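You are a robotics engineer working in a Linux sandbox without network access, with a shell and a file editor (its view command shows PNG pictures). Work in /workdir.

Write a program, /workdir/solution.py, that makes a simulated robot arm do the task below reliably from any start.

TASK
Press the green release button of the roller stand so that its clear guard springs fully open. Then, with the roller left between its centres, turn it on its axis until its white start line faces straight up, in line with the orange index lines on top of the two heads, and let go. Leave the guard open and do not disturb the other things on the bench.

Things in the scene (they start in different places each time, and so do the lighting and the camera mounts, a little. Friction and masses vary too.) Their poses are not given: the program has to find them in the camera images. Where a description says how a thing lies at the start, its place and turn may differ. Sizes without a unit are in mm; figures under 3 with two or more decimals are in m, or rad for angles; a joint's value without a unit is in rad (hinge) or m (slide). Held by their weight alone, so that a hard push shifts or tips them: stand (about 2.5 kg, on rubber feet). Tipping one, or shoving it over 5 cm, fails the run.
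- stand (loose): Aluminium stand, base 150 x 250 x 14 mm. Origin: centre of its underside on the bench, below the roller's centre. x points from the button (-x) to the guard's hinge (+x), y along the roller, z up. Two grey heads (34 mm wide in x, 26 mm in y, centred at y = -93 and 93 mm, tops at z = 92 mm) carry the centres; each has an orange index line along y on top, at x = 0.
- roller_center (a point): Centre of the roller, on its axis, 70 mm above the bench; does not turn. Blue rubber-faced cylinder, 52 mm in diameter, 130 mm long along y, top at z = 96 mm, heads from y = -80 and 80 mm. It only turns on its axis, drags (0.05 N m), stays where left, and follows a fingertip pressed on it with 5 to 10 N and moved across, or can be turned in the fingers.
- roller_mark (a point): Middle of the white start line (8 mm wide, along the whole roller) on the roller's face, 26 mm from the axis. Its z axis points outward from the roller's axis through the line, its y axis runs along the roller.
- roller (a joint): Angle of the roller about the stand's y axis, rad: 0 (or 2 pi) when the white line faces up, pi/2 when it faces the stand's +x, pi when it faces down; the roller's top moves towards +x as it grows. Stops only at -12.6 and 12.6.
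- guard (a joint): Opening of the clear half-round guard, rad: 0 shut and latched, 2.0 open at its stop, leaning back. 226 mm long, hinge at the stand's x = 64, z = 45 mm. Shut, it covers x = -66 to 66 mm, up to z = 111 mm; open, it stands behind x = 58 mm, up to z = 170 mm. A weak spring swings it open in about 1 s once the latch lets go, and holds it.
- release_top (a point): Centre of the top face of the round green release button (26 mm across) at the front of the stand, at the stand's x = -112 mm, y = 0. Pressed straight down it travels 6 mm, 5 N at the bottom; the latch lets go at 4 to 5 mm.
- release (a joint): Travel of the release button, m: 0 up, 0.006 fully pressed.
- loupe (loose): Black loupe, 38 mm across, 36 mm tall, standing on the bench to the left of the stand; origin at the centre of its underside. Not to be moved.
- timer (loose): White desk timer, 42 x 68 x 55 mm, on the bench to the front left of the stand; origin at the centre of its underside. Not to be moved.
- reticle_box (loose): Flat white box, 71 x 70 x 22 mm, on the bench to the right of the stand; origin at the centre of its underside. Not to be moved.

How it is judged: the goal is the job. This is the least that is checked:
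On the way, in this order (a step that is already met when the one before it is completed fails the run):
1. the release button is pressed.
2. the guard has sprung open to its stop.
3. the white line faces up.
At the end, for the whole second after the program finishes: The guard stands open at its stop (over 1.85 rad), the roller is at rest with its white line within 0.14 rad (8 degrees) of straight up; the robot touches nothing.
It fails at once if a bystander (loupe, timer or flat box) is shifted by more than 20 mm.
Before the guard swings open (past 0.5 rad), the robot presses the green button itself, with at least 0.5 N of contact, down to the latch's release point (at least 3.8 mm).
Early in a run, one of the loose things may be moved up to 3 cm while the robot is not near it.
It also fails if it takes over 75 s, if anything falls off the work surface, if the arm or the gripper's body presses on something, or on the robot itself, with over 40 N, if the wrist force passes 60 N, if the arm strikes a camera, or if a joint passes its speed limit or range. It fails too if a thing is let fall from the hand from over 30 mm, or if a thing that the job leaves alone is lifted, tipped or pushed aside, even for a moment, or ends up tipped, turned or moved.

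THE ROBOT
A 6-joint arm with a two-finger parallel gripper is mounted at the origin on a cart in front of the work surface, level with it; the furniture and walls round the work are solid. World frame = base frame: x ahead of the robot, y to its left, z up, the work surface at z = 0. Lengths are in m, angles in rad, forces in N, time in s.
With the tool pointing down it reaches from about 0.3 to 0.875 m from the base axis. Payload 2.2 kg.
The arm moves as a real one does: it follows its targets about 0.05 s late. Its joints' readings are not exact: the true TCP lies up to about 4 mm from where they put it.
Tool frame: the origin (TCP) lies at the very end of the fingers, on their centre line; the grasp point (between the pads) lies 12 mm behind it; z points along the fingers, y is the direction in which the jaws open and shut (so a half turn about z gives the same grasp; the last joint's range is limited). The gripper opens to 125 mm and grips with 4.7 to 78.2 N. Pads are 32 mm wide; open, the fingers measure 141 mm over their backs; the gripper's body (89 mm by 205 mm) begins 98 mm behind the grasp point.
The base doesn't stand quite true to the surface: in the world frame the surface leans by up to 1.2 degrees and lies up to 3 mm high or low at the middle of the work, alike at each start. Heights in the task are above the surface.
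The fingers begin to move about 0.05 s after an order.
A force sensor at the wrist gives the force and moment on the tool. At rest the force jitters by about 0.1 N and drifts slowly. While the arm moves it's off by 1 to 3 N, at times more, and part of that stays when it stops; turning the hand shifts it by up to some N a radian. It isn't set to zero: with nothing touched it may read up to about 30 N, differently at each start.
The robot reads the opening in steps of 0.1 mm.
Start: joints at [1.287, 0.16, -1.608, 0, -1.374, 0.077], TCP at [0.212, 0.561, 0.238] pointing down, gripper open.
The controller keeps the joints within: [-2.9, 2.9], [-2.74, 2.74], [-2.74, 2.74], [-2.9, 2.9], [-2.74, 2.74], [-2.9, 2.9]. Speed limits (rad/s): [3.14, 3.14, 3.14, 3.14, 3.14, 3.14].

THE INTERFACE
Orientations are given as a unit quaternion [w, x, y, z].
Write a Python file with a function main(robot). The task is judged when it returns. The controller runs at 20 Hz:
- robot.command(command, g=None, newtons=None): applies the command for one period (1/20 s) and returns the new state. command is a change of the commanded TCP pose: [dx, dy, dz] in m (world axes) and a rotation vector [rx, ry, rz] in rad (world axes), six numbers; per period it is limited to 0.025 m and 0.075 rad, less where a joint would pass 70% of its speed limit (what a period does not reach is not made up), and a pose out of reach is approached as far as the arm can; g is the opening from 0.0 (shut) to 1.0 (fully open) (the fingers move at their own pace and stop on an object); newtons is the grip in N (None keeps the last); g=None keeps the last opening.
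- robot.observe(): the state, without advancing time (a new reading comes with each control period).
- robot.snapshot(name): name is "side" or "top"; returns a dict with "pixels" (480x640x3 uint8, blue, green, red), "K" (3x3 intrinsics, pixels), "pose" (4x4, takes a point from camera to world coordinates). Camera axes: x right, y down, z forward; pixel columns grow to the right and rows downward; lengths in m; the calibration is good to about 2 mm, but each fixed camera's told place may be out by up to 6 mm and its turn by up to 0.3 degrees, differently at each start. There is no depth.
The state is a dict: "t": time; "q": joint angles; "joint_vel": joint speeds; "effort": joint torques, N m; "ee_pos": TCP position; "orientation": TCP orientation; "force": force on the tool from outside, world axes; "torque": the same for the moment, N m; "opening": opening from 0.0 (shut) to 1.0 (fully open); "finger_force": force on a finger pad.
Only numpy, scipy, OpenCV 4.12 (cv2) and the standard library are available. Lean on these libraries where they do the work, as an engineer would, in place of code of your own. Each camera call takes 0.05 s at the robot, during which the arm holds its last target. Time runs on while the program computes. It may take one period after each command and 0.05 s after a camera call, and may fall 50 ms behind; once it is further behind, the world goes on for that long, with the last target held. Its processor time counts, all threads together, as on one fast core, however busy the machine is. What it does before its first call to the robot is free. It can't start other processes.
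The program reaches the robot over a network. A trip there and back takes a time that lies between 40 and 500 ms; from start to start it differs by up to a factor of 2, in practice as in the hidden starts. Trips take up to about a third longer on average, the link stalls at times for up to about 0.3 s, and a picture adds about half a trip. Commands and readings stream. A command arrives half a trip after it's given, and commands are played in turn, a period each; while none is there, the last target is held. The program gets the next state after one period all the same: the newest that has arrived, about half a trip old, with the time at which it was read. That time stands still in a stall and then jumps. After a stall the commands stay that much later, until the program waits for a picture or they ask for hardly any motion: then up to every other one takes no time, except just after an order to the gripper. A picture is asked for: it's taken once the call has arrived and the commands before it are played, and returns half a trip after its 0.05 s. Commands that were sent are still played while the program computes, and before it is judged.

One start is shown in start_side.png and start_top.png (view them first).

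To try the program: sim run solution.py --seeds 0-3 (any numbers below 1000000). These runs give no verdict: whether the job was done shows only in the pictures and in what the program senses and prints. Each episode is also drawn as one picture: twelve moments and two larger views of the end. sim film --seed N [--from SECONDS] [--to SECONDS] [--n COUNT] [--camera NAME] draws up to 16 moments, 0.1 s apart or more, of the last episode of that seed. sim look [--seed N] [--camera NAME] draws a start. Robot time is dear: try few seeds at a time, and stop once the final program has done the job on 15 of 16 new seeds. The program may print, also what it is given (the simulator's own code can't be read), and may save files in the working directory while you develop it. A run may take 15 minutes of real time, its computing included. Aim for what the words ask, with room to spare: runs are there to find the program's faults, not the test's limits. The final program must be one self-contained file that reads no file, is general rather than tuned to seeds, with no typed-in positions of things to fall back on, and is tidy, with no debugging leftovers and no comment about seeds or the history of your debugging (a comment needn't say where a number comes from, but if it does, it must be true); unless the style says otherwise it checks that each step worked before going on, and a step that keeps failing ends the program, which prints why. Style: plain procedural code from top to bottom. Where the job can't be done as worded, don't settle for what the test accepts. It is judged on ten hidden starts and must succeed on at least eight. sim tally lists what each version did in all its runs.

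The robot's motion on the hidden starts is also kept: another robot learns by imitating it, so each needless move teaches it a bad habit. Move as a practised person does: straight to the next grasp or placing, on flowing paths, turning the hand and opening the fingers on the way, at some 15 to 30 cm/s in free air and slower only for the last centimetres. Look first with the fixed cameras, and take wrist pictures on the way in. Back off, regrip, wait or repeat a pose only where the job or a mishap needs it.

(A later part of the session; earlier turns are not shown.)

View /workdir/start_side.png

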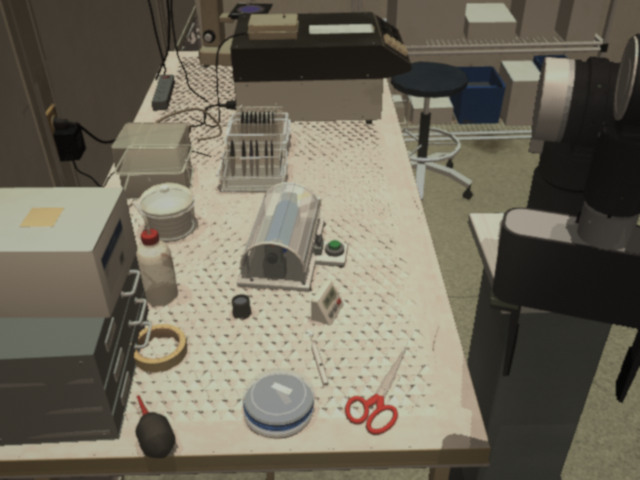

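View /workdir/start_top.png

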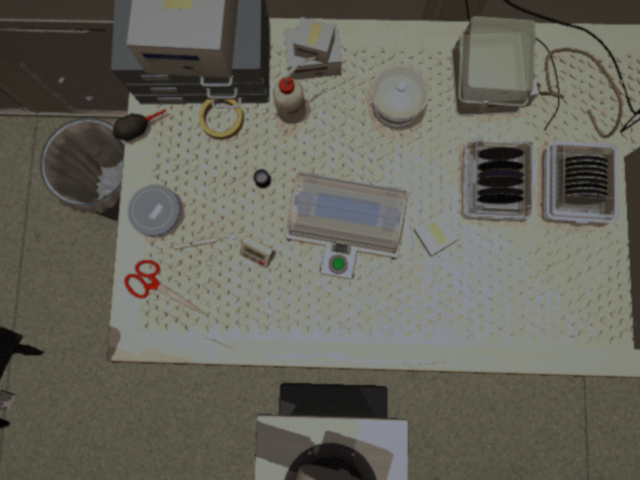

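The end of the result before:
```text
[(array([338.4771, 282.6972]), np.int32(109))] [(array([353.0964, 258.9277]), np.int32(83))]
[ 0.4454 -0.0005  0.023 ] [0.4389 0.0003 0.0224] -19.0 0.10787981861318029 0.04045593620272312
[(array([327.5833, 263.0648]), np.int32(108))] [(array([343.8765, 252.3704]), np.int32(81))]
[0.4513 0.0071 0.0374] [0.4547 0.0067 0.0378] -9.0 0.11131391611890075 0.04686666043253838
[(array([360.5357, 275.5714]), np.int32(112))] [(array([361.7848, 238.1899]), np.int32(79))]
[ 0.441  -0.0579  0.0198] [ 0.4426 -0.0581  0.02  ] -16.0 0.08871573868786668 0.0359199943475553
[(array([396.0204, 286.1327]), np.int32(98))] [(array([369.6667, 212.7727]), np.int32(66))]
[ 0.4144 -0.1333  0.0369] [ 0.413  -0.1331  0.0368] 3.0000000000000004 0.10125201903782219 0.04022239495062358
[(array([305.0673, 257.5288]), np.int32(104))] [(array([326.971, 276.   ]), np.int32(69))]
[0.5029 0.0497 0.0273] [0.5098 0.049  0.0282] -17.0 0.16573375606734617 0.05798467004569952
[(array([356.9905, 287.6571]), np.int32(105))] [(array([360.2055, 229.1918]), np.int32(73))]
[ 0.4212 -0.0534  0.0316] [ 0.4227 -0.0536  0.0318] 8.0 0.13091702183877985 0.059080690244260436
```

```bash
cd /workdir; cat > dev/e1_body.py <<'E'
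import pickle
def main(robot):
    log=[];pics=[]
    s=robot.observe()
    def snap(tag):
        a=robot.snapshot('top');b=robot.snapshot('side');pics.append((tag,robot.observe(),a,b));return a,b
    a,b=snap('start')
    p,q=tri(a,greens(a)[0][0],b,greens(b)[0][0]); yaw,_=yawscan(a,p); btn=(p+q)/2
    C={'p':s['ee_pos'].copy(),'R':Rotation.from_quat(s['orientation'],scalar_first=True)}
    Rg=Rotation.from_euler('z',yaw)*Rotation.from_euler('x',np.pi)
    def step(p,R=None,g=None,tag=''):
        R=C['R'] if R is None else R
        st=robot.command(np.r_[p-C['p'],(R*C['R'].inv()).as_rotvec()],g,30)
        C['p']=p.copy();C['R']=R;log.append((tag,p.copy(),st));return st
    def move(p,T,R=None,g=None,tag='move'):
        p0=C['p'];R0=C['R'];rv=np.zeros(3) if R is None else (R*R0.inv()).as_rotvec();n=int(T*20)
        for i in range(1,n+1):
            u=i/n;u=u*u*(3-2*u);st=step(p0+(p-p0)*u,Rotation.from_rotvec(rv*u)*R0,g,tag)
        return st
    def hold(n,tag='hold'):
        for i in range(n): st=step(C['p'],tag=tag)
        return st
    def probe(lim,tag,v=.0004,n=120):
        f0=hold(8)['force']
        for i in range(n):
            st=step(C['p']-[0,0,v],tag=tag)
            if st['force'][2]-f0[2]>lim:break
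        hold(10,tag+'h')
    move(np.r_[btn[:2],.12],3,Rg,0);move(np.r_[btn[:2],.05],.8);hold(4);snap('hover')
    probe(9,'btn');snap('pressed')
    move(np.r_[btn[:2],.12],.8);hold(20);snap('open')
    ex=np.array([np.cos(yaw),np.sin(yaw),0]);c=btn+.112*ex
    move(np.r_[c[:2],.115],1);snap('over')
    probe(7,'rol',.0003);snap('on')
    move(C['p']+ex*.012,1,tag='slide');hold(6);snap('s1')
    move(C['p']-ex*.024,1,tag='slide');hold(6);snap('s2')
    move(C['p']-ex*.012,1,tag='slide');hold(6);snap('s3')
    move(C['p']+[0,0,.04],.6,g=.5);hold(10);snap('end')
    pickle.dump((log,pics,btn,yaw),open('/workdir/dev/e1.pkl','wb'))
E
cat dev/lib.py dev/e1_body.py > dev/e1.py; sim run dev/e1.py --seeds 1; ls pics
cat > dev/p1.py <<'E'
import pickle,numpy as np,cv2
np.set_printoptions(precision=2,suppress=True,linewidth=200)
log,pics,btn,yaw=pickle.load(open('dev/e1.pkl','rb'))
f0=log[0][2]['force'];m0=log[0][2]['torque']
for i,(t,p,s) in enumerate(log):
    if t in('move','hold') and i%3: continue
    print(i,t,round(s['t'],3),p*1e3,s['ee_pos']*1e3,s['force']-f0,s['torque']-m0,round(s['opening'],2))
E
python3 dev/p1.py
```

```text
seed 1: ran (26.04 s)
  peaks (forces smoothed over 0.04 s; joint_speed as a share of its limit): {'wrist_N': 18.62, 'joint_speed': 0.21}
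seed 1 drawn, picture: /workdir/pics/film_7_1.png
1 run
film_7_1.png
0 move 0.317 [209.59 556.1  232.72] [209.41 556.55 232.82] [0. 0. 0.] [0. 0. 0.] 1.0
3 move 0.475 [212.5  549.55 231.38] [209.49 556.51 233.48] [-0.34  0.86 -0.44] [0.06 0.05 0.01] 0.9
6 move 0.625 [218.57 535.85 228.57] [214.32 551.11 235.13] [-0.13  1.22  0.01] [ 0.06  0.01 -0.  ] 0.58
9 move 0.775 [227.44 515.84 224.46] [221.82 536.38 232.93] [-0.17  0.86 -1.08] [ 0.05  0.03 -0.  ] 0.25
12 move 0.925 [238.75 490.33 219.22] [231.68 515.27 229.08] [-0.87  0.48 -0.59] [ 0.03  0.03 -0.  ] 0.02
15 move 1.075 [252.13 460.14 213.03] [243.44 488.72 223.88] [-1.1   0.73  0.35] [ 0.02  0.02 -0.02] 0.0
18 move 1.225 [267.21 426.11 206.04] [257.16 457.73 217.77] [-1.16  0.18 -0.02] [ 0.02  0.03 -0.01] 0.0
21 move 1.375 [283.64 389.06 198.43] [272.51 423.07 210.89] [-0.07  0.7   0.37] [ 0.02  0.04 -0.02] 0.0
24 move 1.525 [301.04 349.8  190.38] [289.13 385.57 203.4 ] [-0.67 -0.08  0.18] [ 0.01  0.04 -0.04] 0.0
27 move 1.675 [319.04 309.18 182.04] [306.67 346.05 195.45] [-2.22  0.37  0.03] [ 0.02  0.05 -0.03] 0.0
30 move 1.825 [337.3  268.   173.59] [324.76 305.32 187.21] [-0.77  0.49  1.11] [ 0.02  0.06 -0.05] 0.0
33 move 1.975 [355.43 227.1  165.19] [343.06 264.17 178.86] [-1.46  0.04  0.15] [ 0.03  0.05 -0.05] 0.0
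36 move 2.125 [373.07 187.3  157.02] [361.17 223.42 170.55] [-1.98  0.86 -0.02] [ 0.03  0.05 -0.05] 0.0
39 move 2.275 [389.86 149.42 149.25] [378.73 183.89 162.47] [-0.48  0.11  0.44] [ 0.04  0.05 -0.05] 0.0
42 move 2.425 [405.43 114.29 142.04] [395.69 146.55 155.51] [-1.84 -0.94 -0.11] [ 0.03  0.04 -0.05] 0.0
45 move 2.567 [419.42  82.73 135.56] [409.87 113.61 148.42] [-1.51  0.1  -0.56] [ 0.04  0.01 -0.04] 0.0
48 move 2.725 [431.46  55.57 129.99] [422.64  80.44 140.27] [-1.89 -1.39  0.27] [ 0.04  0.05 -0.04] 0.0
51 move 2.875 [441.19  33.63 125.48] [434.34  54.27 134.94] [-2.36  0.31 -0.43] [ 0.03  0.04 -0.04] 0.0
54 move 3.017 [448.23  17.74 122.22] [443.06  34.44 130.8 ] [-2.14 -0.43 -0.56] [ 0.02  0.03 -0.04] 0.0
57 move 3.175 [452.23   8.71 120.37] [450.76  19.19 127.59] [-2.09 -0.61 -0.27] [ 0.02  0.03 -0.03] 0.0
60 move 3.325 [453.02   6.92 119.21] [454.61  12.08 125.83] [-2.43 -0.19 -0.35] [ 0.04  0.03 -0.03] 0.0
63 move 3.475 [453.02   6.92 109.06] [456.4   11.76 124.88] [-2.75  0.4   0.48] [ 0.1   0.11 -0.03] 0.0
66 move 3.625 [453.02   6.92  91.53] [457.59  11.81 113.45] [-2.2  -0.19 -0.38] [ 0.07  0.05 -0.03] 0.0
69 move 3.775 [453.02   6.92  72.15] [455.53  11.57  93.04] [-2.29  0.29 -0.07] [ 0.07  0.06 -0.03] 0.0
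72 move 3.925 [453.02   6.92  56.46] [454.98  11.56  73.37] [-3.12  0.05 -1.19] [ 0.09  0.05 -0.04] 0.0
75 move 4.075 [453.02   6.92  50.  ] [454.67  11.55  58.92] [-2.6   0.43 -0.98] [ 0.09  0.06 -0.03] 0.0
78 hold 4.225 [453.02   6.92  50.  ] [454.77  11.56  54.88] [-2.73 -0.02 -0.69] [ 0.08  0.09 -0.03] 0.0
81 hold 4.683 [453.02   6.92  50.  ] [455.49  11.82  55.63] [-2.42  0.25 -0.21] [ 0.08  0.06 -0.04] 0.0
84 hold 4.833 [453.02   6.92  50.  ] [455.55  11.85  55.67] [-2.48  0.16  0.03] [ 0.09  0.05 -0.03] 0.0
87 hold 4.983 [453.02   6.92  50.  ] [455.53  11.85  55.65] [-2.67 -0.25  0.04] [ 0.08  0.06 -0.04] 0.0
88 btn 5.033 [453.02   6.92  49.6 ] [455.5   11.85  55.64] [-2.5   0.06 -0.06] [ 0.08  0.06 -0.03] 0.0
89 btn 5.083 [453.02   6.92  49.2 ] [455.44  11.84  55.6 ] [-2.67  0.31 -0.09] [ 0.09  0.07 -0.02] 0.0
90 btn 5.133 [453.02   6.92  48.8 ] [455.48  11.84  55.62] [-2.32  0.19 -0.07] [ 0.08  0.06 -0.04] 0.0
91 btn 5.183 [453.02   6.92  48.4 ] [455.55  11.85  55.64] [-2.77  0.18  0.21] [ 0.08  0.08 -0.03] 0.0
92 btn 5.233 [453.02   6.92  48.  ] [455.9   11.91  55.54] [-2.52  0.51  0.06] [ 0.07  0.07 -0.03] 0.0
93 btn 5.283 [453.02   6.92  47.6 ] [456.24  11.94  55.27] [-2.49  0.2  -0.15] [ 0.09  0.04 -0.04] 0.0
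94 btn 5.333 [453.02   6.92  47.2 ] [456.24  11.94  54.79] [-2.56  0.28 -0.07] [ 0.08  0.04 -0.03] 0.0
95 btn 5.383 [453.02   6.92  46.8 ] [455.95  11.92  54.12] [-2.66  0.04 -0.09] [ 0.09  0.05 -0.04] 0.0
96 btn 5.433 [453.02   6.92  46.4 ] [455.66  11.87  53.46] [-2.44 -0.07 -0.26] [ 0.08  0.06 -0.03] 0.0
97 btn 5.483 [453.02   6.92  46.  ] [455.55  11.86  52.91] [-2.6   0.32 -0.22] [ 0.08  0.06 -0.03] 0.0
98 btn 5.533 [453.02   6.92  45.6 ] [455.53  11.85  52.42] [-2.31  0.1   0.18] [ 0.08  0.05 -0.03] 0.0
99 btn 5.583 [453.02   6.92  45.2 ] [455.51  11.85  51.97] [-2.56  0.22  0.01] [ 0.08  0.05 -0.03] 0.0
100 btn 5.633 [453.02   6.92  44.8 ] [455.49  11.85  51.53] [-2.35  0.34 -0.02] [ 0.08  0.06 -0.03] 0.0
101 btn 5.675 [453.02   6.92  44.4 ] [455.48  11.85  51.17] [-2.44  0.28 -0.06] [ 0.07  0.05 -0.03] 0.0
102 btn 5.733 [453.02   6.92  44.  ] [455.46  11.85  50.67] [-2.6   0.28  0.  ] [ 0.09  0.06 -0.04] 0.0
103 btn 5.783 [453.02   6.92  43.6 ] [455.45  11.85  50.25] [-2.4   0.11 -0.19] [ 0.08  0.06 -0.04] 0.0
104 btn 5.833 [453.02   6.92  43.2 ] [455.44  11.85  49.84] [-2.51  0.02  0.02] [ 0.08  0.05 -0.04] 0.0
105 btn 5.883 [453.02   6.92  42.8 ] [455.44  11.85  49.43] [-2.63  0.17 -0.15] [ 0.07  0.06 -0.04] 0.0
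106 btn 5.933 [453.02   6.92  42.4 ] [455.44  11.81  49.03] [-2.53  0.09 -0.18] [ 0.08  0.05 -0.03] 0.0
107 btn 5.983 [453.02   6.92  42.  ] [455.45  11.76  48.63] [-2.96 -0.09 -0.07] [ 0.08  0.06 -0.03] 0.0
108 btn 6.033 [453.02   6.92  41.6 ] [455.45  11.77  48.23] [-2.67 -0.11  0.19] [ 0.09  0.06 -0.04] 0.0
109 btn 6.083 [453.02   6.92  41.2 ] [455.45  11.77  47.83] [-2.31 -0.03  0.07] [ 0.08  0.05 -0.03] 0.0
110 btn 6.125 [453.02   6.92  40.8 ] [455.45  11.76  47.49] [-2.42  0.22 -0.15] [ 0.09  0.05 -0.03] 0.0
111 btn 6.183 [453.02   6.92  40.4 ] [455.45  11.77  47.02] [-2.58  0.12  0.03] [ 0.08  0.06 -0.03] 0.0
112 btn 6.233 [453.02   6.92  40.  ] [455.45  11.77  46.62] [-2.56  0.36 -0.2 ] [ 0.08  0.06 -0.03] 0.0
113 btn 6.283 [453.02   6.92  39.6 ] [455.44  11.77  46.22] [-2.64  0.21 -0.31] [ 0.09  0.06 -0.03] 0.0
114 btn 6.333 [453.02   6.92  39.2 ] [455.44  11.77  45.82] [-2.82  0.43 -0.23] [ 0.08  0.05 -0.04] 0.0
115 btn 6.383 [453.02   6.92  38.8 ] [455.44  11.77  45.42] [-2.78  0.24 -0.2 ] [ 0.08  0.06 -0.04] 0.0
116 btn 6.433 [453.02   6.92  38.4 ] [455.45  11.77  45.02] [-2.34  0.55  0.12] [ 0.08  0.06 -0.03] 0.0
117 btn 6.483 [453.02   6.92  38.  ] [455.45  11.77  44.62] [-2.38  0.14 -0.2 ] [ 0.08  0.07 -0.03] 0.0
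118 btn 6.533 [453.02   6.92  37.6 ] [455.44  11.77  44.22] [-2.51  0.22 -0.18] [ 0.09  0.06 -0.04] 0.0
119 btn 6.583 [453.02   6.92  37.2 ] [455.44  11.77  43.82] [-2.52  0.11 -0.  ] [ 0.08  0.05 -0.03] 0.0
120 btn 6.633 [453.02   6.92  36.8 ] [455.44  11.78  43.42] [-2.33  0.2  -0.06] [ 0.09  0.06 -0.03] 0.0
121 btn 6.683 [453.02   6.92  36.4 ] [455.44  11.78  43.02] [-2.64  0.02 -0.13] [ 0.08  0.06 -0.03] 0.0
122 btn 6.733 [453.02   6.92  36.  ] [455.44  11.78  42.62] [-2.66 -0.07  0.14] [ 0.08  0.05 -0.03] 0.0
123 btn 6.783 [453.02   6.92  35.6 ] [455.44  11.78  42.22] [-2.61  0.14 -0.08] [ 0.09  0.05 -0.03] 0.0
124 btn 6.833 [453.02   6.92  35.2 ] [455.44  11.78  41.82] [-2.52  0.2  -0.33] [ 0.09  0.06 -0.04] 0.0
125 btn 6.883 [453.02   6.92  34.8 ] [455.44  11.78  41.42] [-2.39  0.38 -0.07] [ 0.07  0.06 -0.03] 0.0
126 btn 6.933 [453.02   6.92  34.4 ] [455.44  11.78  41.02] [-2.67  0.3  -0.2 ] [ 0.09  0.06 -0.04] 0.0
127 btn 6.983 [453.02   6.92  34.  ] [455.44  11.78  40.62] [-2.44  0.12 -0.18] [ 0.09  0.06 -0.03] 0.0
128 btn 7.033 [453.02   6.92  33.6 ] [455.44  11.78  40.22] [-2.2   0.15 -0.1 ] [ 0.08  0.06 -0.03] 0.0
129 btn 7.083 [453.02   6.92  33.2 ] [455.44  11.78  39.82] [-2.46  0.06  0.26] [ 0.08  0.05 -0.03] 0.0
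130 btn 7.133 [453.02   6.92  32.8 ] [455.44  11.78  39.42] [-2.61  0.26  0.22] [ 0.08  0.05 -0.03] 0.0
131 btn 7.183 [453.02   6.92  32.4 ] [455.44  11.78  39.02] [-2.79  0.03 -0.24] [ 0.09  0.05 -0.03] 0.0
132 btn 7.233 [453.02   6.92  32.  ] [455.44  11.78  38.62] [-2.49 -0.11 -0.17] [ 0.08  0.04 -0.03] 0.0
133 btn 7.283 [453.02   6.92  31.6 ] [455.44  11.79  38.22] [-2.39 -0.1  -0.11] [ 0.09  0.06 -0.03] 0.0
134 btn 7.333 [453.02   6.92  31.2 ] [455.44  11.79  37.82] [-2.65  0.1  -0.02] [ 0.09  0.06 -0.03] 0.0
135 btn 7.383 [453.02   6.92  30.8 ] [455.44  11.79  37.42] [-2.64  0.05  0.13] [ 0.09  0.06 -0.04] 0.0
136 btn 7.433 [453.02   6.92  30.4 ] [455.44  11.79  37.02] [-2.4   0.17  0.24] [ 0.08  0.06 -0.04] 0.0
137 btn 7.483 [453.02   6.92  30.  ] [455.44  11.79  36.62] [-2.63  0.18  0.06] [ 0.08  0.05 -0.04] 0.0
138 btn 7.533 [453.02   6.92  29.6 ] [455.44  11.79  36.22] [-2.65  0.09 -0.31] [ 0.09  0.06 -0.04] 0.0
139 btn 7.583 [453.02   6.92  29.2 ] [455.44  11.79  35.82] [-2.68  0.    0.04] [ 0.08  0.06 -0.03] 0.0
140 btn 7.633 [453.02   6.92  28.8 ] [455.46  11.79  35.59] [-3.04  0.42  2.  ] [ 0.11  0.21 -0.03] 0.0
141 btn 7.675 [453.02   6.92  28.4 ] [455.47  11.79  35.39] [-3.14  0.04  2.24] [ 0.09  0.26 -0.03] 0.0
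142 btn 7.733 [453.02   6.92  28.  ] [455.46  11.78  34.87] [-3.19  0.24  2.58] [ 0.11  0.25 -0.04] 0.0
143 btn 7.783 [453.02   6.92  27.6 ] [455.46  11.78  34.47] [-3.31 -0.12  2.77] [ 0.08  0.27 -0.03] 0.0
144 btn 7.833 [453.02   6.92  27.2 ] [455.46  11.77  34.05] [-3.46  0.23  3.04] [ 0.08  0.28 -0.04] 0.0
145 btn 7.883 [453.02   6.92  26.8 ] [455.46  11.76  33.63] [-3.34  0.1   3.09] [ 0.08  0.3  -0.03] 0.0
146 btn 7.933 [453.02   6.92  26.4 ] [455.46  11.76  33.23] [-3.35  0.05  3.51] [ 0.07  0.32 -0.04] 0.0
147 btn 7.983 [453.02   6.92  26.  ] [455.46  11.75  32.81] [-3.47 -0.11  3.75] [ 0.06  0.33 -0.04] 0.0
148 btn 8.033 [453.02   6.92  25.6 ] [455.46  11.75  32.41] [-3.54  0.04  3.87] [ 0.06  0.36 -0.04] 0.0
149 btn 8.083 [453.02   6.92  25.2 ] [455.46  11.74  32.  ] [-3.61  0.03  4.28] [ 0.05  0.38 -0.04] 0.0
150 btn 8.133 [453.02   6.92  24.8 ] [455.47  11.74  31.59] [-3.48  0.14  3.8 ] [ 0.04  0.38 -0.04] 0.0
151 btn 8.183 [453.02   6.92  24.4 ] [455.46  11.73  31.1 ] [-3.19  0.03  3.84] [ 0.03  0.34 -0.04] 0.0
152 btn 8.233 [453.02   6.92  24.  ] [455.46  11.73  30.73] [-3.58  0.25  4.  ] [ 0.03  0.38 -0.04] 0.0
153 btn 8.283 [453.02   6.92  23.6 ] [455.46  11.72  30.34] [-3.89  0.11  4.51] [ 0.02  0.39 -0.04] 0.0
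154 btn 8.333 [453.02   6.92  23.2 ] [455.46  11.72  29.94] [-3.77 -0.15  4.68] [ 0.02  0.4  -0.04] 0.0
155 btn 8.383 [453.02   6.92  22.8 ] [455.45  11.71  29.57] [-4.04  0.13  7.05] [ 0.06  0.46 -0.05] 0.0
156 btn 8.433 [453.02   6.92  22.4 ] [455.48  11.71  29.54] [-4.85  0.38  8.5 ] [ 0.05  0.74 -0.04] 0.0
157 btn 8.475 [453.02   6.92  22.  ] [455.49  11.71  29.46] [-5.42  0.38 11.42] [ 0.1   0.89 -0.06] 0.0
158 btnh 8.533 [453.02   6.92  22.  ] [455.5   11.71  29.38] [-6.38  0.59 14.68] [ 0.15  1.08 -0.06] 0.0
159 btnh 8.583 [453.02   6.92  22.  ] [455.52  11.71  29.32] [-7.09  0.94 17.12] [ 0.19  1.28 -0.06] 0.0
160 btnh 8.633 [453.02   6.92  22.  ] [455.52  11.71  29.3 ] [-7.37  0.96 18.19] [ 0.2   1.34 -0.06] 0.0
161 btnh 8.683 [453.02   6.92  22.  ] [455.52  11.72  29.3 ] [-7.25  0.93 17.86] [ 0.18  1.31 -0.06] 0.0
162 btnh 8.733 [453.02   6.92  22.  ] [455.52  11.71  29.3 ] [-7.09  0.94 17.87] [ 0.21  1.34 -0.06] 0.0
163 btnh 8.783 [453.02   6.92  22.  ] [455.52  11.72  29.3 ] [-7.34  0.94 17.85] [ 0.19  1.32 -0.07] 0.0
164 btnh 8.833 [453.02   6.92  22.  ] [455.52  11.71  29.3 ] [-7.34  1.01 18.16] [ 0.2   1.33 -0.06] 0.0
165 btnh 8.883 [453.02   6.92  22.  ] [455.52  11.72  29.3 ] [-7.3   0.94 18.04] [ 0.19  1.33 -0.07] 0.0
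166 btnh 8.933 [453.02   6.92  22.  ] [455.52  11.71  29.3 ] [-7.31  0.89 18.  ] [ 0.21  1.32 -0.06] 0.0
167 btnh 8.983 [453.02   6.92  22.  ] [455.52  11.72  29.3 ] [-7.31  1.07 17.97] [ 0.2   1.32 -0.06] 0.0
168 move 9.342 [453.02   6.92  23.1 ] [455.52  11.71  29.3 ] [-7.36  0.87 17.96] [ 0.2   1.32 -0.06] 0.0
171 move 9.492 [453.02   6.92  37.31] [455.38  11.69  29.85] [-1.73  0.55  2.8 ] [ 0.12 -0.16 -0.03] 0.0
174 move 9.642 [453.02   6.92  61.86] [451.89  11.31  45.13] [-4.01 -0.38 -1.71] [ 0.06  0.2  -0.04] 0.0
177 move 9.792 [453.02   6.92  88.99] [453.41  11.37  70.54] [-2.75 -1.01  0.13] [ 0.03  0.09 -0.03] 0.0
180 move 9.933 [453.02   6.92 110.96] [454.3   11.51  96.76] [-1.94  0.26  0.1 ] [ 0.08  0.04 -0.04] 0.0
183 move 10.092 [453.02   6.92 120.  ] [454.95  11.61 118.97] [-2.    0.29  0.58] [ 0.1   0.06 -0.02] 0.0
186 hold 10.242 [453.02   6.92 120.  ] [455.77  11.68 125.82] [-1.89  0.18  0.75] [ 0.09  0.01 -0.02] 0.0
189 hold 10.392 [453.02   6.92 120.  ] [455.2   11.71 125.4 ] [-1.96  0.08  0.19] [ 0.07 -0.   -0.04] 0.0
192 hold 10.542 [453.02   6.92 120.  ] [454.91  11.68 125.15] [-2.41  0.01 -0.16] [ 0.07  0.05 -0.02] 0.0
195 hold 10.692 [453.02   6.92 120.  ] [455.14  11.74 125.35] [-2.48  0.03 -0.27] [ 0.08  0.06 -0.03] 0.0
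198 hold 10.842 [453.02   6.92 120.  ] [455.38  11.79 125.54] [-2.46  0.12 -0.19] [ 0.08  0.06 -0.03] 0.0
201 hold 10.983 [453.02   6.92 120.  ] [455.41  11.78 125.61] [-2.3   0.13 -0.12] [ 0.09  0.05 -0.03] 0.0
204 move 11.458 [453.83   6.8  119.96] [455.36  11.77 125.65] [-2.4   0.21 -0.11] [ 0.09  0.06 -0.03] 0.0
207 move 11.608 [464.53   5.1  119.48] [456.73  11.88 125.68] [-4.27  0.47 -0.13] [ 0.12  0.2  -0.03] 0.0
210 move 11.758 [484.19   1.99 118.59] [469.54   9.81 125.16] [-2.75  0.06  0.13] [ 0.1   0.11 -0.03] 0.0
213 move 11.908 [508.34  -1.84 117.5 ] [490.81   6.16 123.68] [-3.24  0.56  0.66] [ 0.09  0.09 -0.03] 0.0
216 move 12.05 [532.48  -5.66 116.41] [514.01   2.28 122.12] [-1.9   0.04 -0.22] [ 0.08  0.05 -0.04] 0.0
219 move 12.208 [552.14  -8.78 115.52] [539.43  -1.86 120.41] [-2.12  0.36  0.55] [ 0.07  0.02 -0.04] 0.0
222 move 12.358 [562.84 -10.47 115.04] [558.58  -4.84 119.16] [-1.32  0.   -0.39] [ 0.07 -0.06 -0.04] 0.0
225 hold 12.808 [563.65 -10.6  115.  ] [566.61  -5.86 121.18] [-2.74  0.18 -0.19] [ 0.08  0.06 -0.03] 0.0
228 hold 12.967 [563.65 -10.6  115.  ] [566.58  -5.86 121.2 ] [-2.45  0.17  0.09] [ 0.07  0.06 -0.03] 0.0
231 hold 13.117 [563.65 -10.6  115.  ] [566.12  -5.88 120.83] [-2.38  0.07 -0.08] [ 0.07  0.05 -0.03] 0.0
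232 rol 13.167 [563.65 -10.6  114.7 ] [566.12  -5.85 120.82] [-2.56  0.37  0.07] [ 0.1   0.06 -0.03] 0.0
233 rol 13.217 [563.65 -10.6  114.4 ] [566.08  -5.85 120.8 ] [-2.32 -0.08  0.13] [ 0.09  0.06 -0.04] 0.0
234 rol 13.267 [563.65 -10.6  114.1 ] [566.05  -5.88 120.76] [-2.32  0.33 -0.08] [ 0.07  0.04 -0.04] 0.0
235 rol 13.317 [563.65 -10.6  113.8 ] [565.88  -5.87 120.63] [-2.43  0.32  0.06] [ 0.09  0.05 -0.03] 0.0
236 rol 13.367 [563.65 -10.6  113.5 ] [565.65  -5.88 120.44] [-2.25  0.21  0.04] [ 0.08  0.05 -0.03] 0.0
237 rol 13.417 [563.65 -10.6  113.2 ] [565.5   -5.91 120.26] [-2.77  0.01 -0.09] [ 0.08  0.08 -0.04] 0.0
238 rol 13.467 [563.65 -10.6  112.9 ] [565.75  -5.87 120.09] [-2.41  0.01  0.24] [ 0.08  0.06 -0.03] 0.0
239 rol 13.508 [563.65 -10.6  112.6 ] [565.96  -5.86 119.84] [-2.44  0.29  0.34] [ 0.09  0.05 -0.03] 0.0
240 rol 13.567 [563.65 -10.6  112.3 ] [565.97  -5.88 119.32] [-2.39  0.01  0.1 ] [ 0.08  0.06 -0.04] 0.0
241 rol 13.617 [563.65 -10.6  112.  ] [565.92  -5.86 118.82] [-2.57  0.06 -0.28] [ 0.08  0.06 -0.03] 0.0
242 rol 13.667 [563.65 -10.6  111.7 ] [565.9   -5.87 118.37] [-2.18  0.16 -0.1 ] [ 0.08  0.05 -0.04] 0.0
< truncated lines 149-170 >
...4  -5.62 111.47] [-2.34  0.25 -0.05] [ 0.08  0.05 -0.03] 0.0
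265 rol 14.817 [563.65 -10.6  104.8 ] [566.04  -5.62 111.17] [-2.52 -0.07 -0.1 ] [ 0.08  0.05 -0.03] 0.0
266 rol 14.867 [563.65 -10.6  104.5 ] [566.04  -5.62 110.86] [-2.63  0.14 -0.07] [ 0.08  0.06 -0.03] 0.0
267 rol 14.917 [563.65 -10.6  104.2 ] [566.04  -5.62 110.56] [-2.57  0.36 -0.06] [ 0.09  0.06 -0.03] 0.0
268 rol 14.967 [563.65 -10.6  103.9 ] [566.04  -5.62 110.27] [-2.58  0.12 -0.02] [ 0.09  0.06 -0.04] 0.0
269 rol 15.017 [563.65 -10.6  103.6 ] [566.04  -5.62 109.97] [-2.5  -0.3   0.05] [ 0.07  0.05 -0.04] 0.0
270 rol 15.067 [563.65 -10.6  103.3 ] [566.04  -5.69 109.67] [-2.5   0.14  0.11] [ 0.08  0.06 -0.04] 0.0
271 rol 15.117 [563.65 -10.6  103.  ] [566.05  -5.73 109.38] [-2.77  0.02 -0.01] [ 0.07  0.05 -0.03] 0.0
272 rol 15.167 [563.65 -10.6  102.7 ] [566.05  -5.72 109.08] [-2.66 -0.   -0.01] [ 0.08  0.05 -0.04] 0.0
273 rol 15.217 [563.65 -10.6  102.4 ] [566.05  -5.71 108.78] [-2.68  0.17 -0.25] [ 0.08  0.06 -0.03] 0.0
274 rol 15.267 [563.65 -10.6  102.1 ] [566.05  -5.73 108.48] [-2.66  0.29 -0.02] [ 0.09  0.05 -0.03] 0.0
275 rol 15.317 [563.65 -10.6  101.8 ] [566.05  -5.72 108.18] [-2.38  0.32 -0.36] [ 0.08  0.05 -0.03] 0.0
276 rol 15.367 [563.65 -10.6  101.5 ] [566.05  -5.71 107.88] [-2.38 -0.16  0.08] [ 0.08  0.07 -0.03] 0.0
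277 rol 15.417 [563.65 -10.6  101.2 ] [566.05  -5.72 107.58] [-2.3  -0.06  0.04] [ 0.08  0.06 -0.02] 0.0
278 rol 15.467 [563.65 -10.6  100.9 ] [566.05  -5.72 107.28] [-2.4  -0.06 -0.02] [ 0.08  0.05 -0.04] 0.0
279 rol 15.517 [563.65 -10.6  100.6 ] [566.05  -5.71 106.98] [-2.36  0.17 -0.1 ] [ 0.08  0.06 -0.04] 0.0
280 rol 15.567 [563.65 -10.6  100.3 ] [566.05  -5.72 106.68] [-2.55  0.07 -0.25] [ 0.09  0.06 -0.05] 0.0
281 rol 15.617 [563.65 -10.6  100.  ] [566.05  -5.72 106.38] [-2.51  0.02 -0.11] [ 0.08  0.06 -0.04] 0.0
282 rol 15.667 [563.65 -10.6   99.7 ] [566.05  -5.71 106.08] [-2.67  0.05 -0.24] [ 0.08  0.06 -0.03] 0.0
283 rol 15.717 [563.65 -10.6   99.4 ] [566.05  -5.72 105.78] [-2.39  0.15 -0.23] [ 0.08  0.06 -0.04] 0.0
284 rol 15.767 [563.65 -10.6   99.1 ] [566.05  -5.71 105.48] [-2.41  0.33 -0.27] [ 0.09  0.06 -0.03] 0.0
285 rol 15.817 [563.65 -10.6   98.8 ] [566.05  -5.72 105.18] [-2.45  0.1  -0.35] [ 0.08  0.06 -0.03] 0.0
286 rol 15.867 [563.65 -10.6   98.5 ] [566.05  -5.72 104.88] [-2.65 -0.11 -0.14] [ 0.09  0.05 -0.03] 0.0
287 rol 15.917 [563.65 -10.6   98.2 ] [566.05  -5.71 104.58] [-2.48  0.31 -0.11] [ 0.08  0.05 -0.04] 0.0
288 rol 15.967 [563.65 -10.6   97.9 ] [566.05  -5.71 104.28] [-2.68  0.19  0.01] [ 0.09  0.06 -0.03] 0.0
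289 rol 16.017 [563.65 -10.6   97.6 ] [566.05  -5.72 103.98] [-2.52  0.06  0.06] [ 0.08  0.06 -0.03] 0.0
290 rol 16.067 [563.65 -10.6   97.3 ] [566.05  -5.71 103.68] [-2.79  0.03 -0.18] [ 0.07  0.05 -0.03] 0.0
291 rol 16.117 [563.65 -10.6   97.  ] [566.05  -5.71 103.38] [-2.68 -0.02 -0.19] [ 0.08  0.05 -0.04] 0.0
292 rol 16.167 [563.65 -10.6   96.7 ] [566.05  -5.71 103.08] [-2.5   0.2   0.08] [ 0.08  0.06 -0.04] 0.0
293 rol 16.217 [563.65 -10.6   96.4 ] [566.05  -5.71 102.78] [-2.64 -0.15 -0.01] [ 0.09  0.06 -0.04] 0.0
294 rol 16.267 [563.65 -10.6   96.1 ] [566.05  -5.71 102.48] [-2.66  0.29 -0.03] [ 0.08  0.06 -0.04] 0.0
295 rol 16.317 [563.65 -10.6   95.8 ] [566.05  -5.71 102.18] [-2.41  0.37  0.05] [ 0.08  0.05 -0.03] 0.0
296 rol 16.367 [563.65 -10.6   95.5 ] [566.05  -5.71 101.88] [-2.61 -0.02 -0.02] [ 0.08  0.06 -0.04] 0.0
297 rol 16.417 [563.65 -10.6   95.2 ] [566.05  -5.71 101.58] [-2.46  0.16 -0.1 ] [ 0.09  0.05 -0.04] 0.0
298 rol 16.467 [563.65 -10.6   94.9 ] [566.05  -5.71 101.28] [-2.49  0.12 -0.11] [ 0.09  0.06 -0.03] 0.0
299 rol 16.517 [563.65 -10.6   94.6 ] [566.05  -5.71 100.98] [-2.74  0.05 -0.11] [ 0.07  0.05 -0.04] 0.0
300 rol 16.567 [563.65 -10.6   94.3 ] [566.05  -5.71 100.68] [-2.74  0.1  -0.07] [ 0.09  0.05 -0.03] 0.0
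301 rol 16.617 [563.65 -10.6   94.  ] [566.05  -5.71 100.38] [-2.39  0.33  0.1 ] [ 0.08  0.06 -0.03] 0.0
302 rol 16.667 [563.65 -10.6   93.7 ] [566.05  -5.71 100.08] [-2.55  0.04 -0.07] [ 0.08  0.05 -0.03] 0.0
303 rol 16.717 [563.65 -10.6   93.4 ] [566.05  -5.71  99.78] [-2.57  0.31  0.08] [ 0.09  0.05 -0.04] 0.0
304 rol 16.767 [563.65 -10.6   93.1 ] [566.05  -5.71  99.48] [-2.63 -0.01  0.02] [ 0.08  0.04 -0.03] 0.0
305 rol 16.817 [563.65 -10.6   92.8 ] [566.05  -5.71  99.18] [-2.78  0.12  0.08] [ 0.08  0.05 -0.03] 0.0
306 rol 16.867 [563.65 -10.6   92.5 ] [566.05  -5.71  98.88] [-2.36  0.07 -0.1 ] [ 0.08  0.05 -0.03] 0.0
307 rol 16.917 [563.65 -10.6   92.2 ] [566.05  -5.71  98.58] [-2.39  0.06  0.08] [ 0.08  0.06 -0.03] 0.0
308 rol 16.967 [563.65 -10.6   91.9 ] [566.05  -5.71  98.28] [-2.51 -0.06  0.16] [ 0.08  0.06 -0.04] 0.0
309 rol 17.017 [563.65 -10.6   91.6 ] [566.05  -5.71  97.98] [-2.49  0.11 -0.08] [ 0.09  0.06 -0.03] 0.0
310 rol 17.067 [563.65 -10.6   91.3 ] [566.05  -5.71  97.68] [-2.7   0.05 -0.19] [ 0.08  0.06 -0.04] 0.0
311 rol 17.117 [563.65 -10.6   91.  ] [566.05  -5.71  97.38] [-2.44  0.09 -0.12] [ 0.08  0.06 -0.03] 0.0
312 rol 17.167 [563.65 -10.6   90.7 ] [566.05  -5.71  97.08] [-2.57  0.05  0.01] [ 0.07  0.04 -0.04] 0.0
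313 rol 17.217 [563.65 -10.6   90.4 ] [566.05  -5.71  96.78] [-2.57  0.19 -0.06] [ 0.08  0.06 -0.02] 0.0
314 rol 17.267 [563.65 -10.6   90.1 ] [566.05  -5.71  96.48] [-2.47  0.04 -0.16] [ 0.08  0.06 -0.03] 0.0
315 rol 17.317 [563.65 -10.6   89.8 ] [566.05  -5.71  96.18] [-2.41  0.1  -0.08] [ 0.08  0.06 -0.03] 0.0
316 rol 17.367 [563.65 -10.6   89.5 ] [566.05  -5.71  95.89] [-2.31 -0.03  0.15] [ 0.09  0.06 -0.02] 0.0
317 rol 17.417 [563.65 -10.6   89.2 ] [566.09  -5.72  95.8 ] [-2.99  0.37  1.6 ] [ 0.1   0.18 -0.03] 0.0
318 rol 17.467 [563.65 -10.6   88.9 ] [566.11  -5.72  95.72] [-3.23  0.33  2.94] [ 0.11  0.26 -0.04] 0.0
319 rol 17.517 [563.65 -10.6   88.6 ] [566.13  -5.72  95.65] [-3.62  0.38  4.43] [ 0.16  0.4  -0.03] 0.0
320 rol 17.567 [563.65 -10.6   88.3 ] [566.14  -5.72  95.59] [-4.33  0.5   6.42] [ 0.17  0.54 -0.05] 0.0
321 rol 17.617 [563.65 -10.6   88.  ] [566.22  -5.74  95.55] [-4.76  0.71  7.76] [ 0.18  0.61 -0.04] 0.0
322 rolh 17.667 [563.65 -10.6   88.  ] [566.47  -5.77  95.53] [-4.73  0.47  8.7 ] [ 0.15  0.62 -0.03] 0.0
323 rolh 17.717 [563.65 -10.6   88.  ] [566.73  -5.81  95.51] [-4.54  0.72  9.53] [ 0.16  0.62 -0.03] 0.0
324 rolh 17.767 [563.65 -10.6   88.  ] [566.91  -5.83  95.51] [-4.67  0.49  9.85] [ 0.17  0.6  -0.03] 0.0
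325 rolh 17.817 [563.65 -10.6   88.  ] [566.92  -5.84  95.51] [-4.68  0.61  9.69] [ 0.18  0.59 -0.04] 0.0
326 rolh 17.867 [563.65 -10.6   88.  ] [566.92  -5.84  95.51] [-4.47  0.71  9.93] [ 0.17  0.59 -0.04] 0.0
327 rolh 17.917 [563.65 -10.6   88.  ] [566.92  -5.84  95.51] [-4.36  0.75  9.87] [ 0.17  0.6  -0.03] 0.0
328 rolh 17.967 [563.65 -10.6   88.  ] [566.92  -5.84  95.51] [-4.46  0.77  9.94] [ 0.17  0.59 -0.03] 0.0
329 rolh 18.017 [563.65 -10.6   88.  ] [566.92  -5.84  95.51] [-4.61  0.67  9.88] [ 0.18  0.59 -0.04] 0.0
330 rolh 18.067 [563.65 -10.6   88.  ] [566.92  -5.84  95.51] [-4.62  0.76  9.94] [ 0.17  0.59 -0.04] 0.0
331 rolh 18.117 [563.65 -10.6   88.  ] [566.92  -5.84  95.51] [-4.43  0.59  9.89] [ 0.17  0.6  -0.04] 0.0
332 slide 18.492 [563.73 -10.61  88.  ] [566.92  -5.84  95.51] [-4.64  0.71  9.94] [ 0.17  0.59 -0.03] 0.0
333 slide 18.542 [563.98 -10.65  88.  ] [566.92  -5.84  95.51] [-4.47  0.77  9.92] [ 0.16  0.6  -0.03] 0.0
334 slide 18.592 [564.37 -10.71  88.  ] [566.92  -5.84  95.51] [-4.64  0.73  9.92] [ 0.18  0.59 -0.04] 0.0
335 slide 18.642 [564.88 -10.79  88.  ] [566.93  -5.84  95.48] [-4.65  0.67 11.24] [ 0.19  0.63 -0.03] 0.0
336 slide 18.692 [565.5  -10.89  88.  ] [567.08  -5.86  95.44] [-4.5   0.69 13.13] [ 0.21  0.63 -0.04] 0.0
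337 slide 18.742 [566.21 -11.    88.  ] [567.34  -5.9   95.41] [-5.29  0.74 14.41] [ 0.2   0.7  -0.04] 0.0
338 slide 18.792 [566.99 -11.13  88.  ] [568.01  -5.99  95.43] [-5.1   0.45 14.08] [ 0.13  0.69 -0.05] 0.0
339 slide 18.842 [567.82 -11.26  88.  ] [568.74  -6.09  95.45] [-5.17  0.21 14.26] [ 0.03  0.73 -0.04] 0.0
340 slide 18.892 [568.69 -11.4   88.  ] [569.59  -6.2   95.47] [-5.3  -0.57 14.49] [-0.09  0.76 -0.05] 0.0
341 slide 18.942 [569.57 -11.54  88.  ] [570.52  -6.33  95.49] [-5.19 -0.87 14.51] [-0.14  0.78 -0.05] 0.0
342 slide 18.992 [570.46 -11.68  88.  ] [571.53  -6.49  95.51] [-5.18 -0.51 14.52] [-0.15  0.8  -0.05] 0.0
343 slide 19.042 [571.33 -11.81  88.  ] [572.56  -6.64  95.54] [-5.33 -0.94 14.57] [-0.16  0.82 -0.05] 0.0
344 slide 19.092 [572.16 -11.95  88.  ] [573.59  -6.79  95.56] [-5.06 -0.91 14.67] [-0.16  0.81 -0.05] 0.0
345 slide 19.142 [572.94 -12.07  88.  ] [574.45  -6.92  95.58] [-5.12 -0.93 15.  ] [-0.14  0.84 -0.04] 0.0
346 slide 19.192 [573.65 -12.18  88.  ] [575.29  -7.04  95.6 ] [-5.21 -0.66 15.1 ] [-0.14  0.84 -0.05] 0.0
347 slide 19.242 [574.27 -12.28  88.  ] [576.16  -7.18  95.61] [-4.73 -0.48 15.08] [-0.13  0.82 -0.05] 0.0
348 slide 19.292 [574.78 -12.36  88.  ] [577.01  -7.3   95.62] [-4.54 -0.6  14.56] [-0.14  0.78 -0.04] 0.0
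349 slide 19.342 [575.17 -12.42  88.  ] [577.78  -7.41  95.62] [-4.65 -0.64 14.45] [-0.15  0.73 -0.03] 0.0
350 slide 19.392 [575.41 -12.46  88.  ] [578.48  -7.52  95.61] [-4.09 -1.04 14.23] [-0.18  0.67 -0.04] 0.0
351 slide 19.442 [575.5  -12.48  88.  ] [579.05  -7.6   95.59] [-4.01 -0.83 13.98] [-0.17  0.62 -0.04] 0.0
354 hold 19.592 [575.5  -12.48  88.  ] [579.7   -7.69  95.55] [-3.84 -1.16 13.73] [-0.19  0.52 -0.04] 0.0
357 hold 19.742 [575.5  -12.48  88.  ] [579.69  -7.69  95.55] [-3.96 -1.16 13.83] [-0.2   0.5  -0.04] 0.0
358 slide 20.108 [575.33 -12.45  88.  ] [579.69  -7.69  95.55] [-3.79 -0.99 13.74] [-0.2   0.51 -0.04] 0.0
359 slide 20.15 [574.83 -12.37  88.  ] [579.69  -7.69  95.55] [-3.99 -1.16 13.59] [-0.2   0.51 -0.04] 0.0
360 slide 20.208 [574.06 -12.25  88.  ] [579.69  -7.69  95.55] [-3.85 -1.09 13.68] [-0.19  0.52 -0.04] 0.0
361 slide 20.258 [573.03 -12.09  88.  ] [579.69  -7.69  95.56] [-3.91 -0.99 13.48] [-0.22  0.51 -0.03] 0.0
362 slide 20.308 [571.79 -11.89  88.  ] [579.67  -7.69  95.61] [-2.83 -0.96 11.69] [-0.2   0.25 -0.03] 0.0
363 slide 20.358 [570.38 -11.66  88.  ] [579.57  -7.69  95.7 ] [-0.87 -0.88  9.68] [-0.22 -0.37 -0.04] 0.0
364 slide 20.408 [568.82 -11.42  88.  ] [579.19  -7.65  95.76] [ 0.41 -0.54  9.11] [-0.1  -0.57 -0.04] 0.0
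365 slide 20.458 [567.15 -11.15  88.  ] [577.88  -7.5   95.79] [0.33 0.29 9.28] [ 0.12 -0.49 -0.05] 0.0
366 slide 20.508 [565.42 -10.88  88.  ] [576.26  -7.3   95.79] [0.15 1.19 9.73] [ 0.31 -0.45 -0.04] 0.0
367 slide 20.558 [563.65 -10.6   88.  ] [574.55  -7.04  95.76] [-0.37  0.9   9.23] [ 0.34 -0.46 -0.04] 0.0
368 slide 20.608 [561.87 -10.32  88.  ] [572.76  -6.78  95.71] [-0.54  0.74  8.94] [ 0.35 -0.48 -0.04] 0.0
369 slide 20.658 [560.14 -10.04  88.  ] [570.95  -6.51  95.67] [-0.43  0.76  8.7 ] [ 0.34 -0.49 -0.04] 0.0
370 slide 20.708 [558.47  -9.78  88.  ] [569.1   -6.23  95.62] [-0.09  1.11  8.49] [ 0.32 -0.5  -0.02] 0.0
371 slide 20.758 [556.91  -9.53  88.  ] [567.28  -5.96  95.57] [-0.47  0.91  8.22] [ 0.31 -0.52 -0.03] 0.0
372 slide 20.808 [555.5   -9.31  88.  ] [565.5   -5.69  95.52] [-0.53  0.74  7.96] [ 0.29 -0.52 -0.03] 0.0
373 slide 20.858 [554.26  -9.11  88.  ] [563.82  -5.44  95.47] [-0.48  0.6   7.45] [ 0.29 -0.52 -0.02] 0.0
374 slide 20.908 [553.23  -8.95  88.  ] [562.26  -5.21  95.43] [-0.83  0.53  7.28] [ 0.28 -0.52 -0.02] 0.0
375 slide 20.958 [552.46  -8.83  88.  ] [560.87  -5.    95.39] [-0.58  0.92  7.11] [ 0.27 -0.52 -0.01] 0.0
376 slide 21.008 [551.97  -8.75  88.  ] [559.68  -4.82  95.36] [-0.49  1.1   7.21] [ 0.27 -0.51 -0.01] 0.0
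377 slide 21.058 [551.79  -8.72  88.  ] [558.73  -4.68  95.33] [-0.74  0.69  7.22] [ 0.25 -0.51 -0.02] 0.0
378 hold 21.108 [551.79  -8.72  88.  ] [558.05  -4.58  95.31] [-0.7   0.7   7.01] [ 0.26 -0.51 -0.02] 0.0
381 hold 21.258 [551.79  -8.72  88.  ] [557.64  -4.52  95.29] [-0.5   0.84  7.18] [ 0.31 -0.47 -0.02] 0.0
384 slide 21.725 [551.71  -8.71  88.  ] [557.64  -4.52  95.3 ] [-0.78  0.62  7.2 ] [ 0.29 -0.48 -0.03] 0.0
385 slide 21.775 [551.46  -8.67  88.  ] [557.64  -4.52  95.3 ] [-0.59  0.72  7.03] [ 0.28 -0.47 -0.03] 0.0
386 slide 21.825 [551.07  -8.61  88.  ] [557.64  -4.52  95.3 ] [-0.56  0.88  7.17] [ 0.28 -0.48 -0.02] 0.0
387 slide 21.875 [550.56  -8.53  88.  ] [557.63  -4.52  95.29] [-0.24  0.75  7.2 ] [ 0.31 -0.54 -0.02] 0.0
388 slide 21.925 [549.94  -8.43  88.  ] [557.47  -4.5   95.29] [-0.32  0.71  6.99] [ 0.32 -0.56 -0.02] 0.0
389 slide 21.975 [549.23  -8.32  88.  ] [557.04  -4.43  95.28] [-0.46  0.63  6.83] [ 0.27 -0.56 -0.02] 0.0
390 slide 22.025 [548.45  -8.19  88.  ] [556.41  -4.34  95.26] [-0.5   0.76  7.02] [ 0.28 -0.56 -0.03] 0.0
391 slide 22.075 [547.62  -8.06  88.  ] [555.71  -4.23  95.24] [-0.11  0.77  7.  ] [ 0.26 -0.55 -0.02] 0.0
392 slide 22.117 [546.75  -7.92  88.  ] [555.06  -4.14  95.22] [-0.26  0.97  6.67] [ 0.26 -0.56 -0.03] 0.0
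393 slide 22.175 [545.87  -7.78  88.  ] [554.07  -3.99  95.2 ] [-0.39  0.87  6.4 ] [ 0.25 -0.56 -0.02] 0.0
394 slide 22.225 [544.98  -7.64  88.  ] [553.18  -3.85  95.17] [-0.04  0.5   6.51] [ 0.25 -0.57 -0.03] 0.0
395 slide 22.275 [544.11  -7.5   88.  ] [552.24  -3.72  95.14] [0.   0.43 6.52] [ 0.24 -0.55 -0.02] 0.0
396 slide 22.325 [543.28  -7.37  88.  ] [551.25  -3.57  95.09] [-0.49  0.77  5.85] [ 0.24 -0.54 -0.03] 0.0
397 slide 22.375 [542.5   -7.25  88.  ] [550.2   -3.42  95.01] [-0.78  0.35  5.98] [ 0.26 -0.5  -0.02] 0.0
398 slide 22.425 [541.79  -7.14  88.  ] [549.15  -3.28  94.91] [-0.67  0.59  5.28] [ 0.25 -0.46 -0.02] 0.0
399 slide 22.475 [541.17  -7.04  88.  ] [548.1   -3.13  94.78] [-0.74  0.88  5.27] [ 0.27 -0.42 -0.01] 0.0
400 slide 22.525 [540.66  -6.96  88.  ] [547.13  -3.    94.64] [-1.23  0.56  4.95] [ 0.28 -0.39 -0.02] 0.0
401 slide 22.567 [540.27  -6.9   88.  ] [546.3   -2.94  94.48] [-0.78  0.64  2.  ] [ 0.14 -0.29 -0.03] 0.0
402 slide 22.625 [540.03  -6.86  88.  ] [545.03  -2.95  93.91] [-1.33  0.2   2.64] [ 0.15 -0.39 -0.03] 0.0
403 slide 22.675 [539.94  -6.84  88.  ] [544.29  -2.84  93.77] [-0.84  0.2   2.66] [ 0.11 -0.37 -0.03] 0.0
405 hold 22.775 [539.94  -6.84  88.  ] [543.46  -2.66  93.68] [-0.94  0.11  2.41] [ 0.05 -0.28 -0.03] 0.0
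408 hold 22.925 [539.94  -6.84  88.  ] [543.04  -2.44  93.58] [-1.01 -0.31  2.44] [-0.03 -0.3  -0.03] 0.0
411 move 23.392 [539.94  -6.84  90.96] [542.36  -2.06  93.65] [-1.01 -0.47  1.84] [-0.07 -0.29 -0.03] 0.0
414 move 23.542 [539.94  -6.84 103.05] [538.34  -1.91  95.62] [-2.79  0.19 -1.52] [ 0.06  0.08 -0.03] 0.21
417 move 23.692 [539.94  -6.84 117.63] [540.66  -1.74 110.62] [-2.15  0.25 -0.21] [ 0.07  0.03 -0.03] 0.47
420 move 23.842 [539.94  -6.84 127.21] [542.48  -1.59 126.65] [-2.55 -0.24  0.34] [ 0.07  0.05 -0.02] 0.5
423 hold 23.992 [539.94  -6.84 128.  ] [543.02  -1.56 134.62] [-2.2   0.6   0.76] [ 0.08  0.04 -0.03] 0.5
426 hold 24.142 [539.94  -6.84 128.  ] [542.41  -1.68 134.15] [-2.96  0.4  -0.34] [ 0.09  0.09 -0.03] 0.5
429 hold 24.292 [539.94  -6.84 128.  ] [542.35  -1.83 133.97] [-2.7   0.04 -0.31] [ 0.09  0.08 -0.03] 0.5
```

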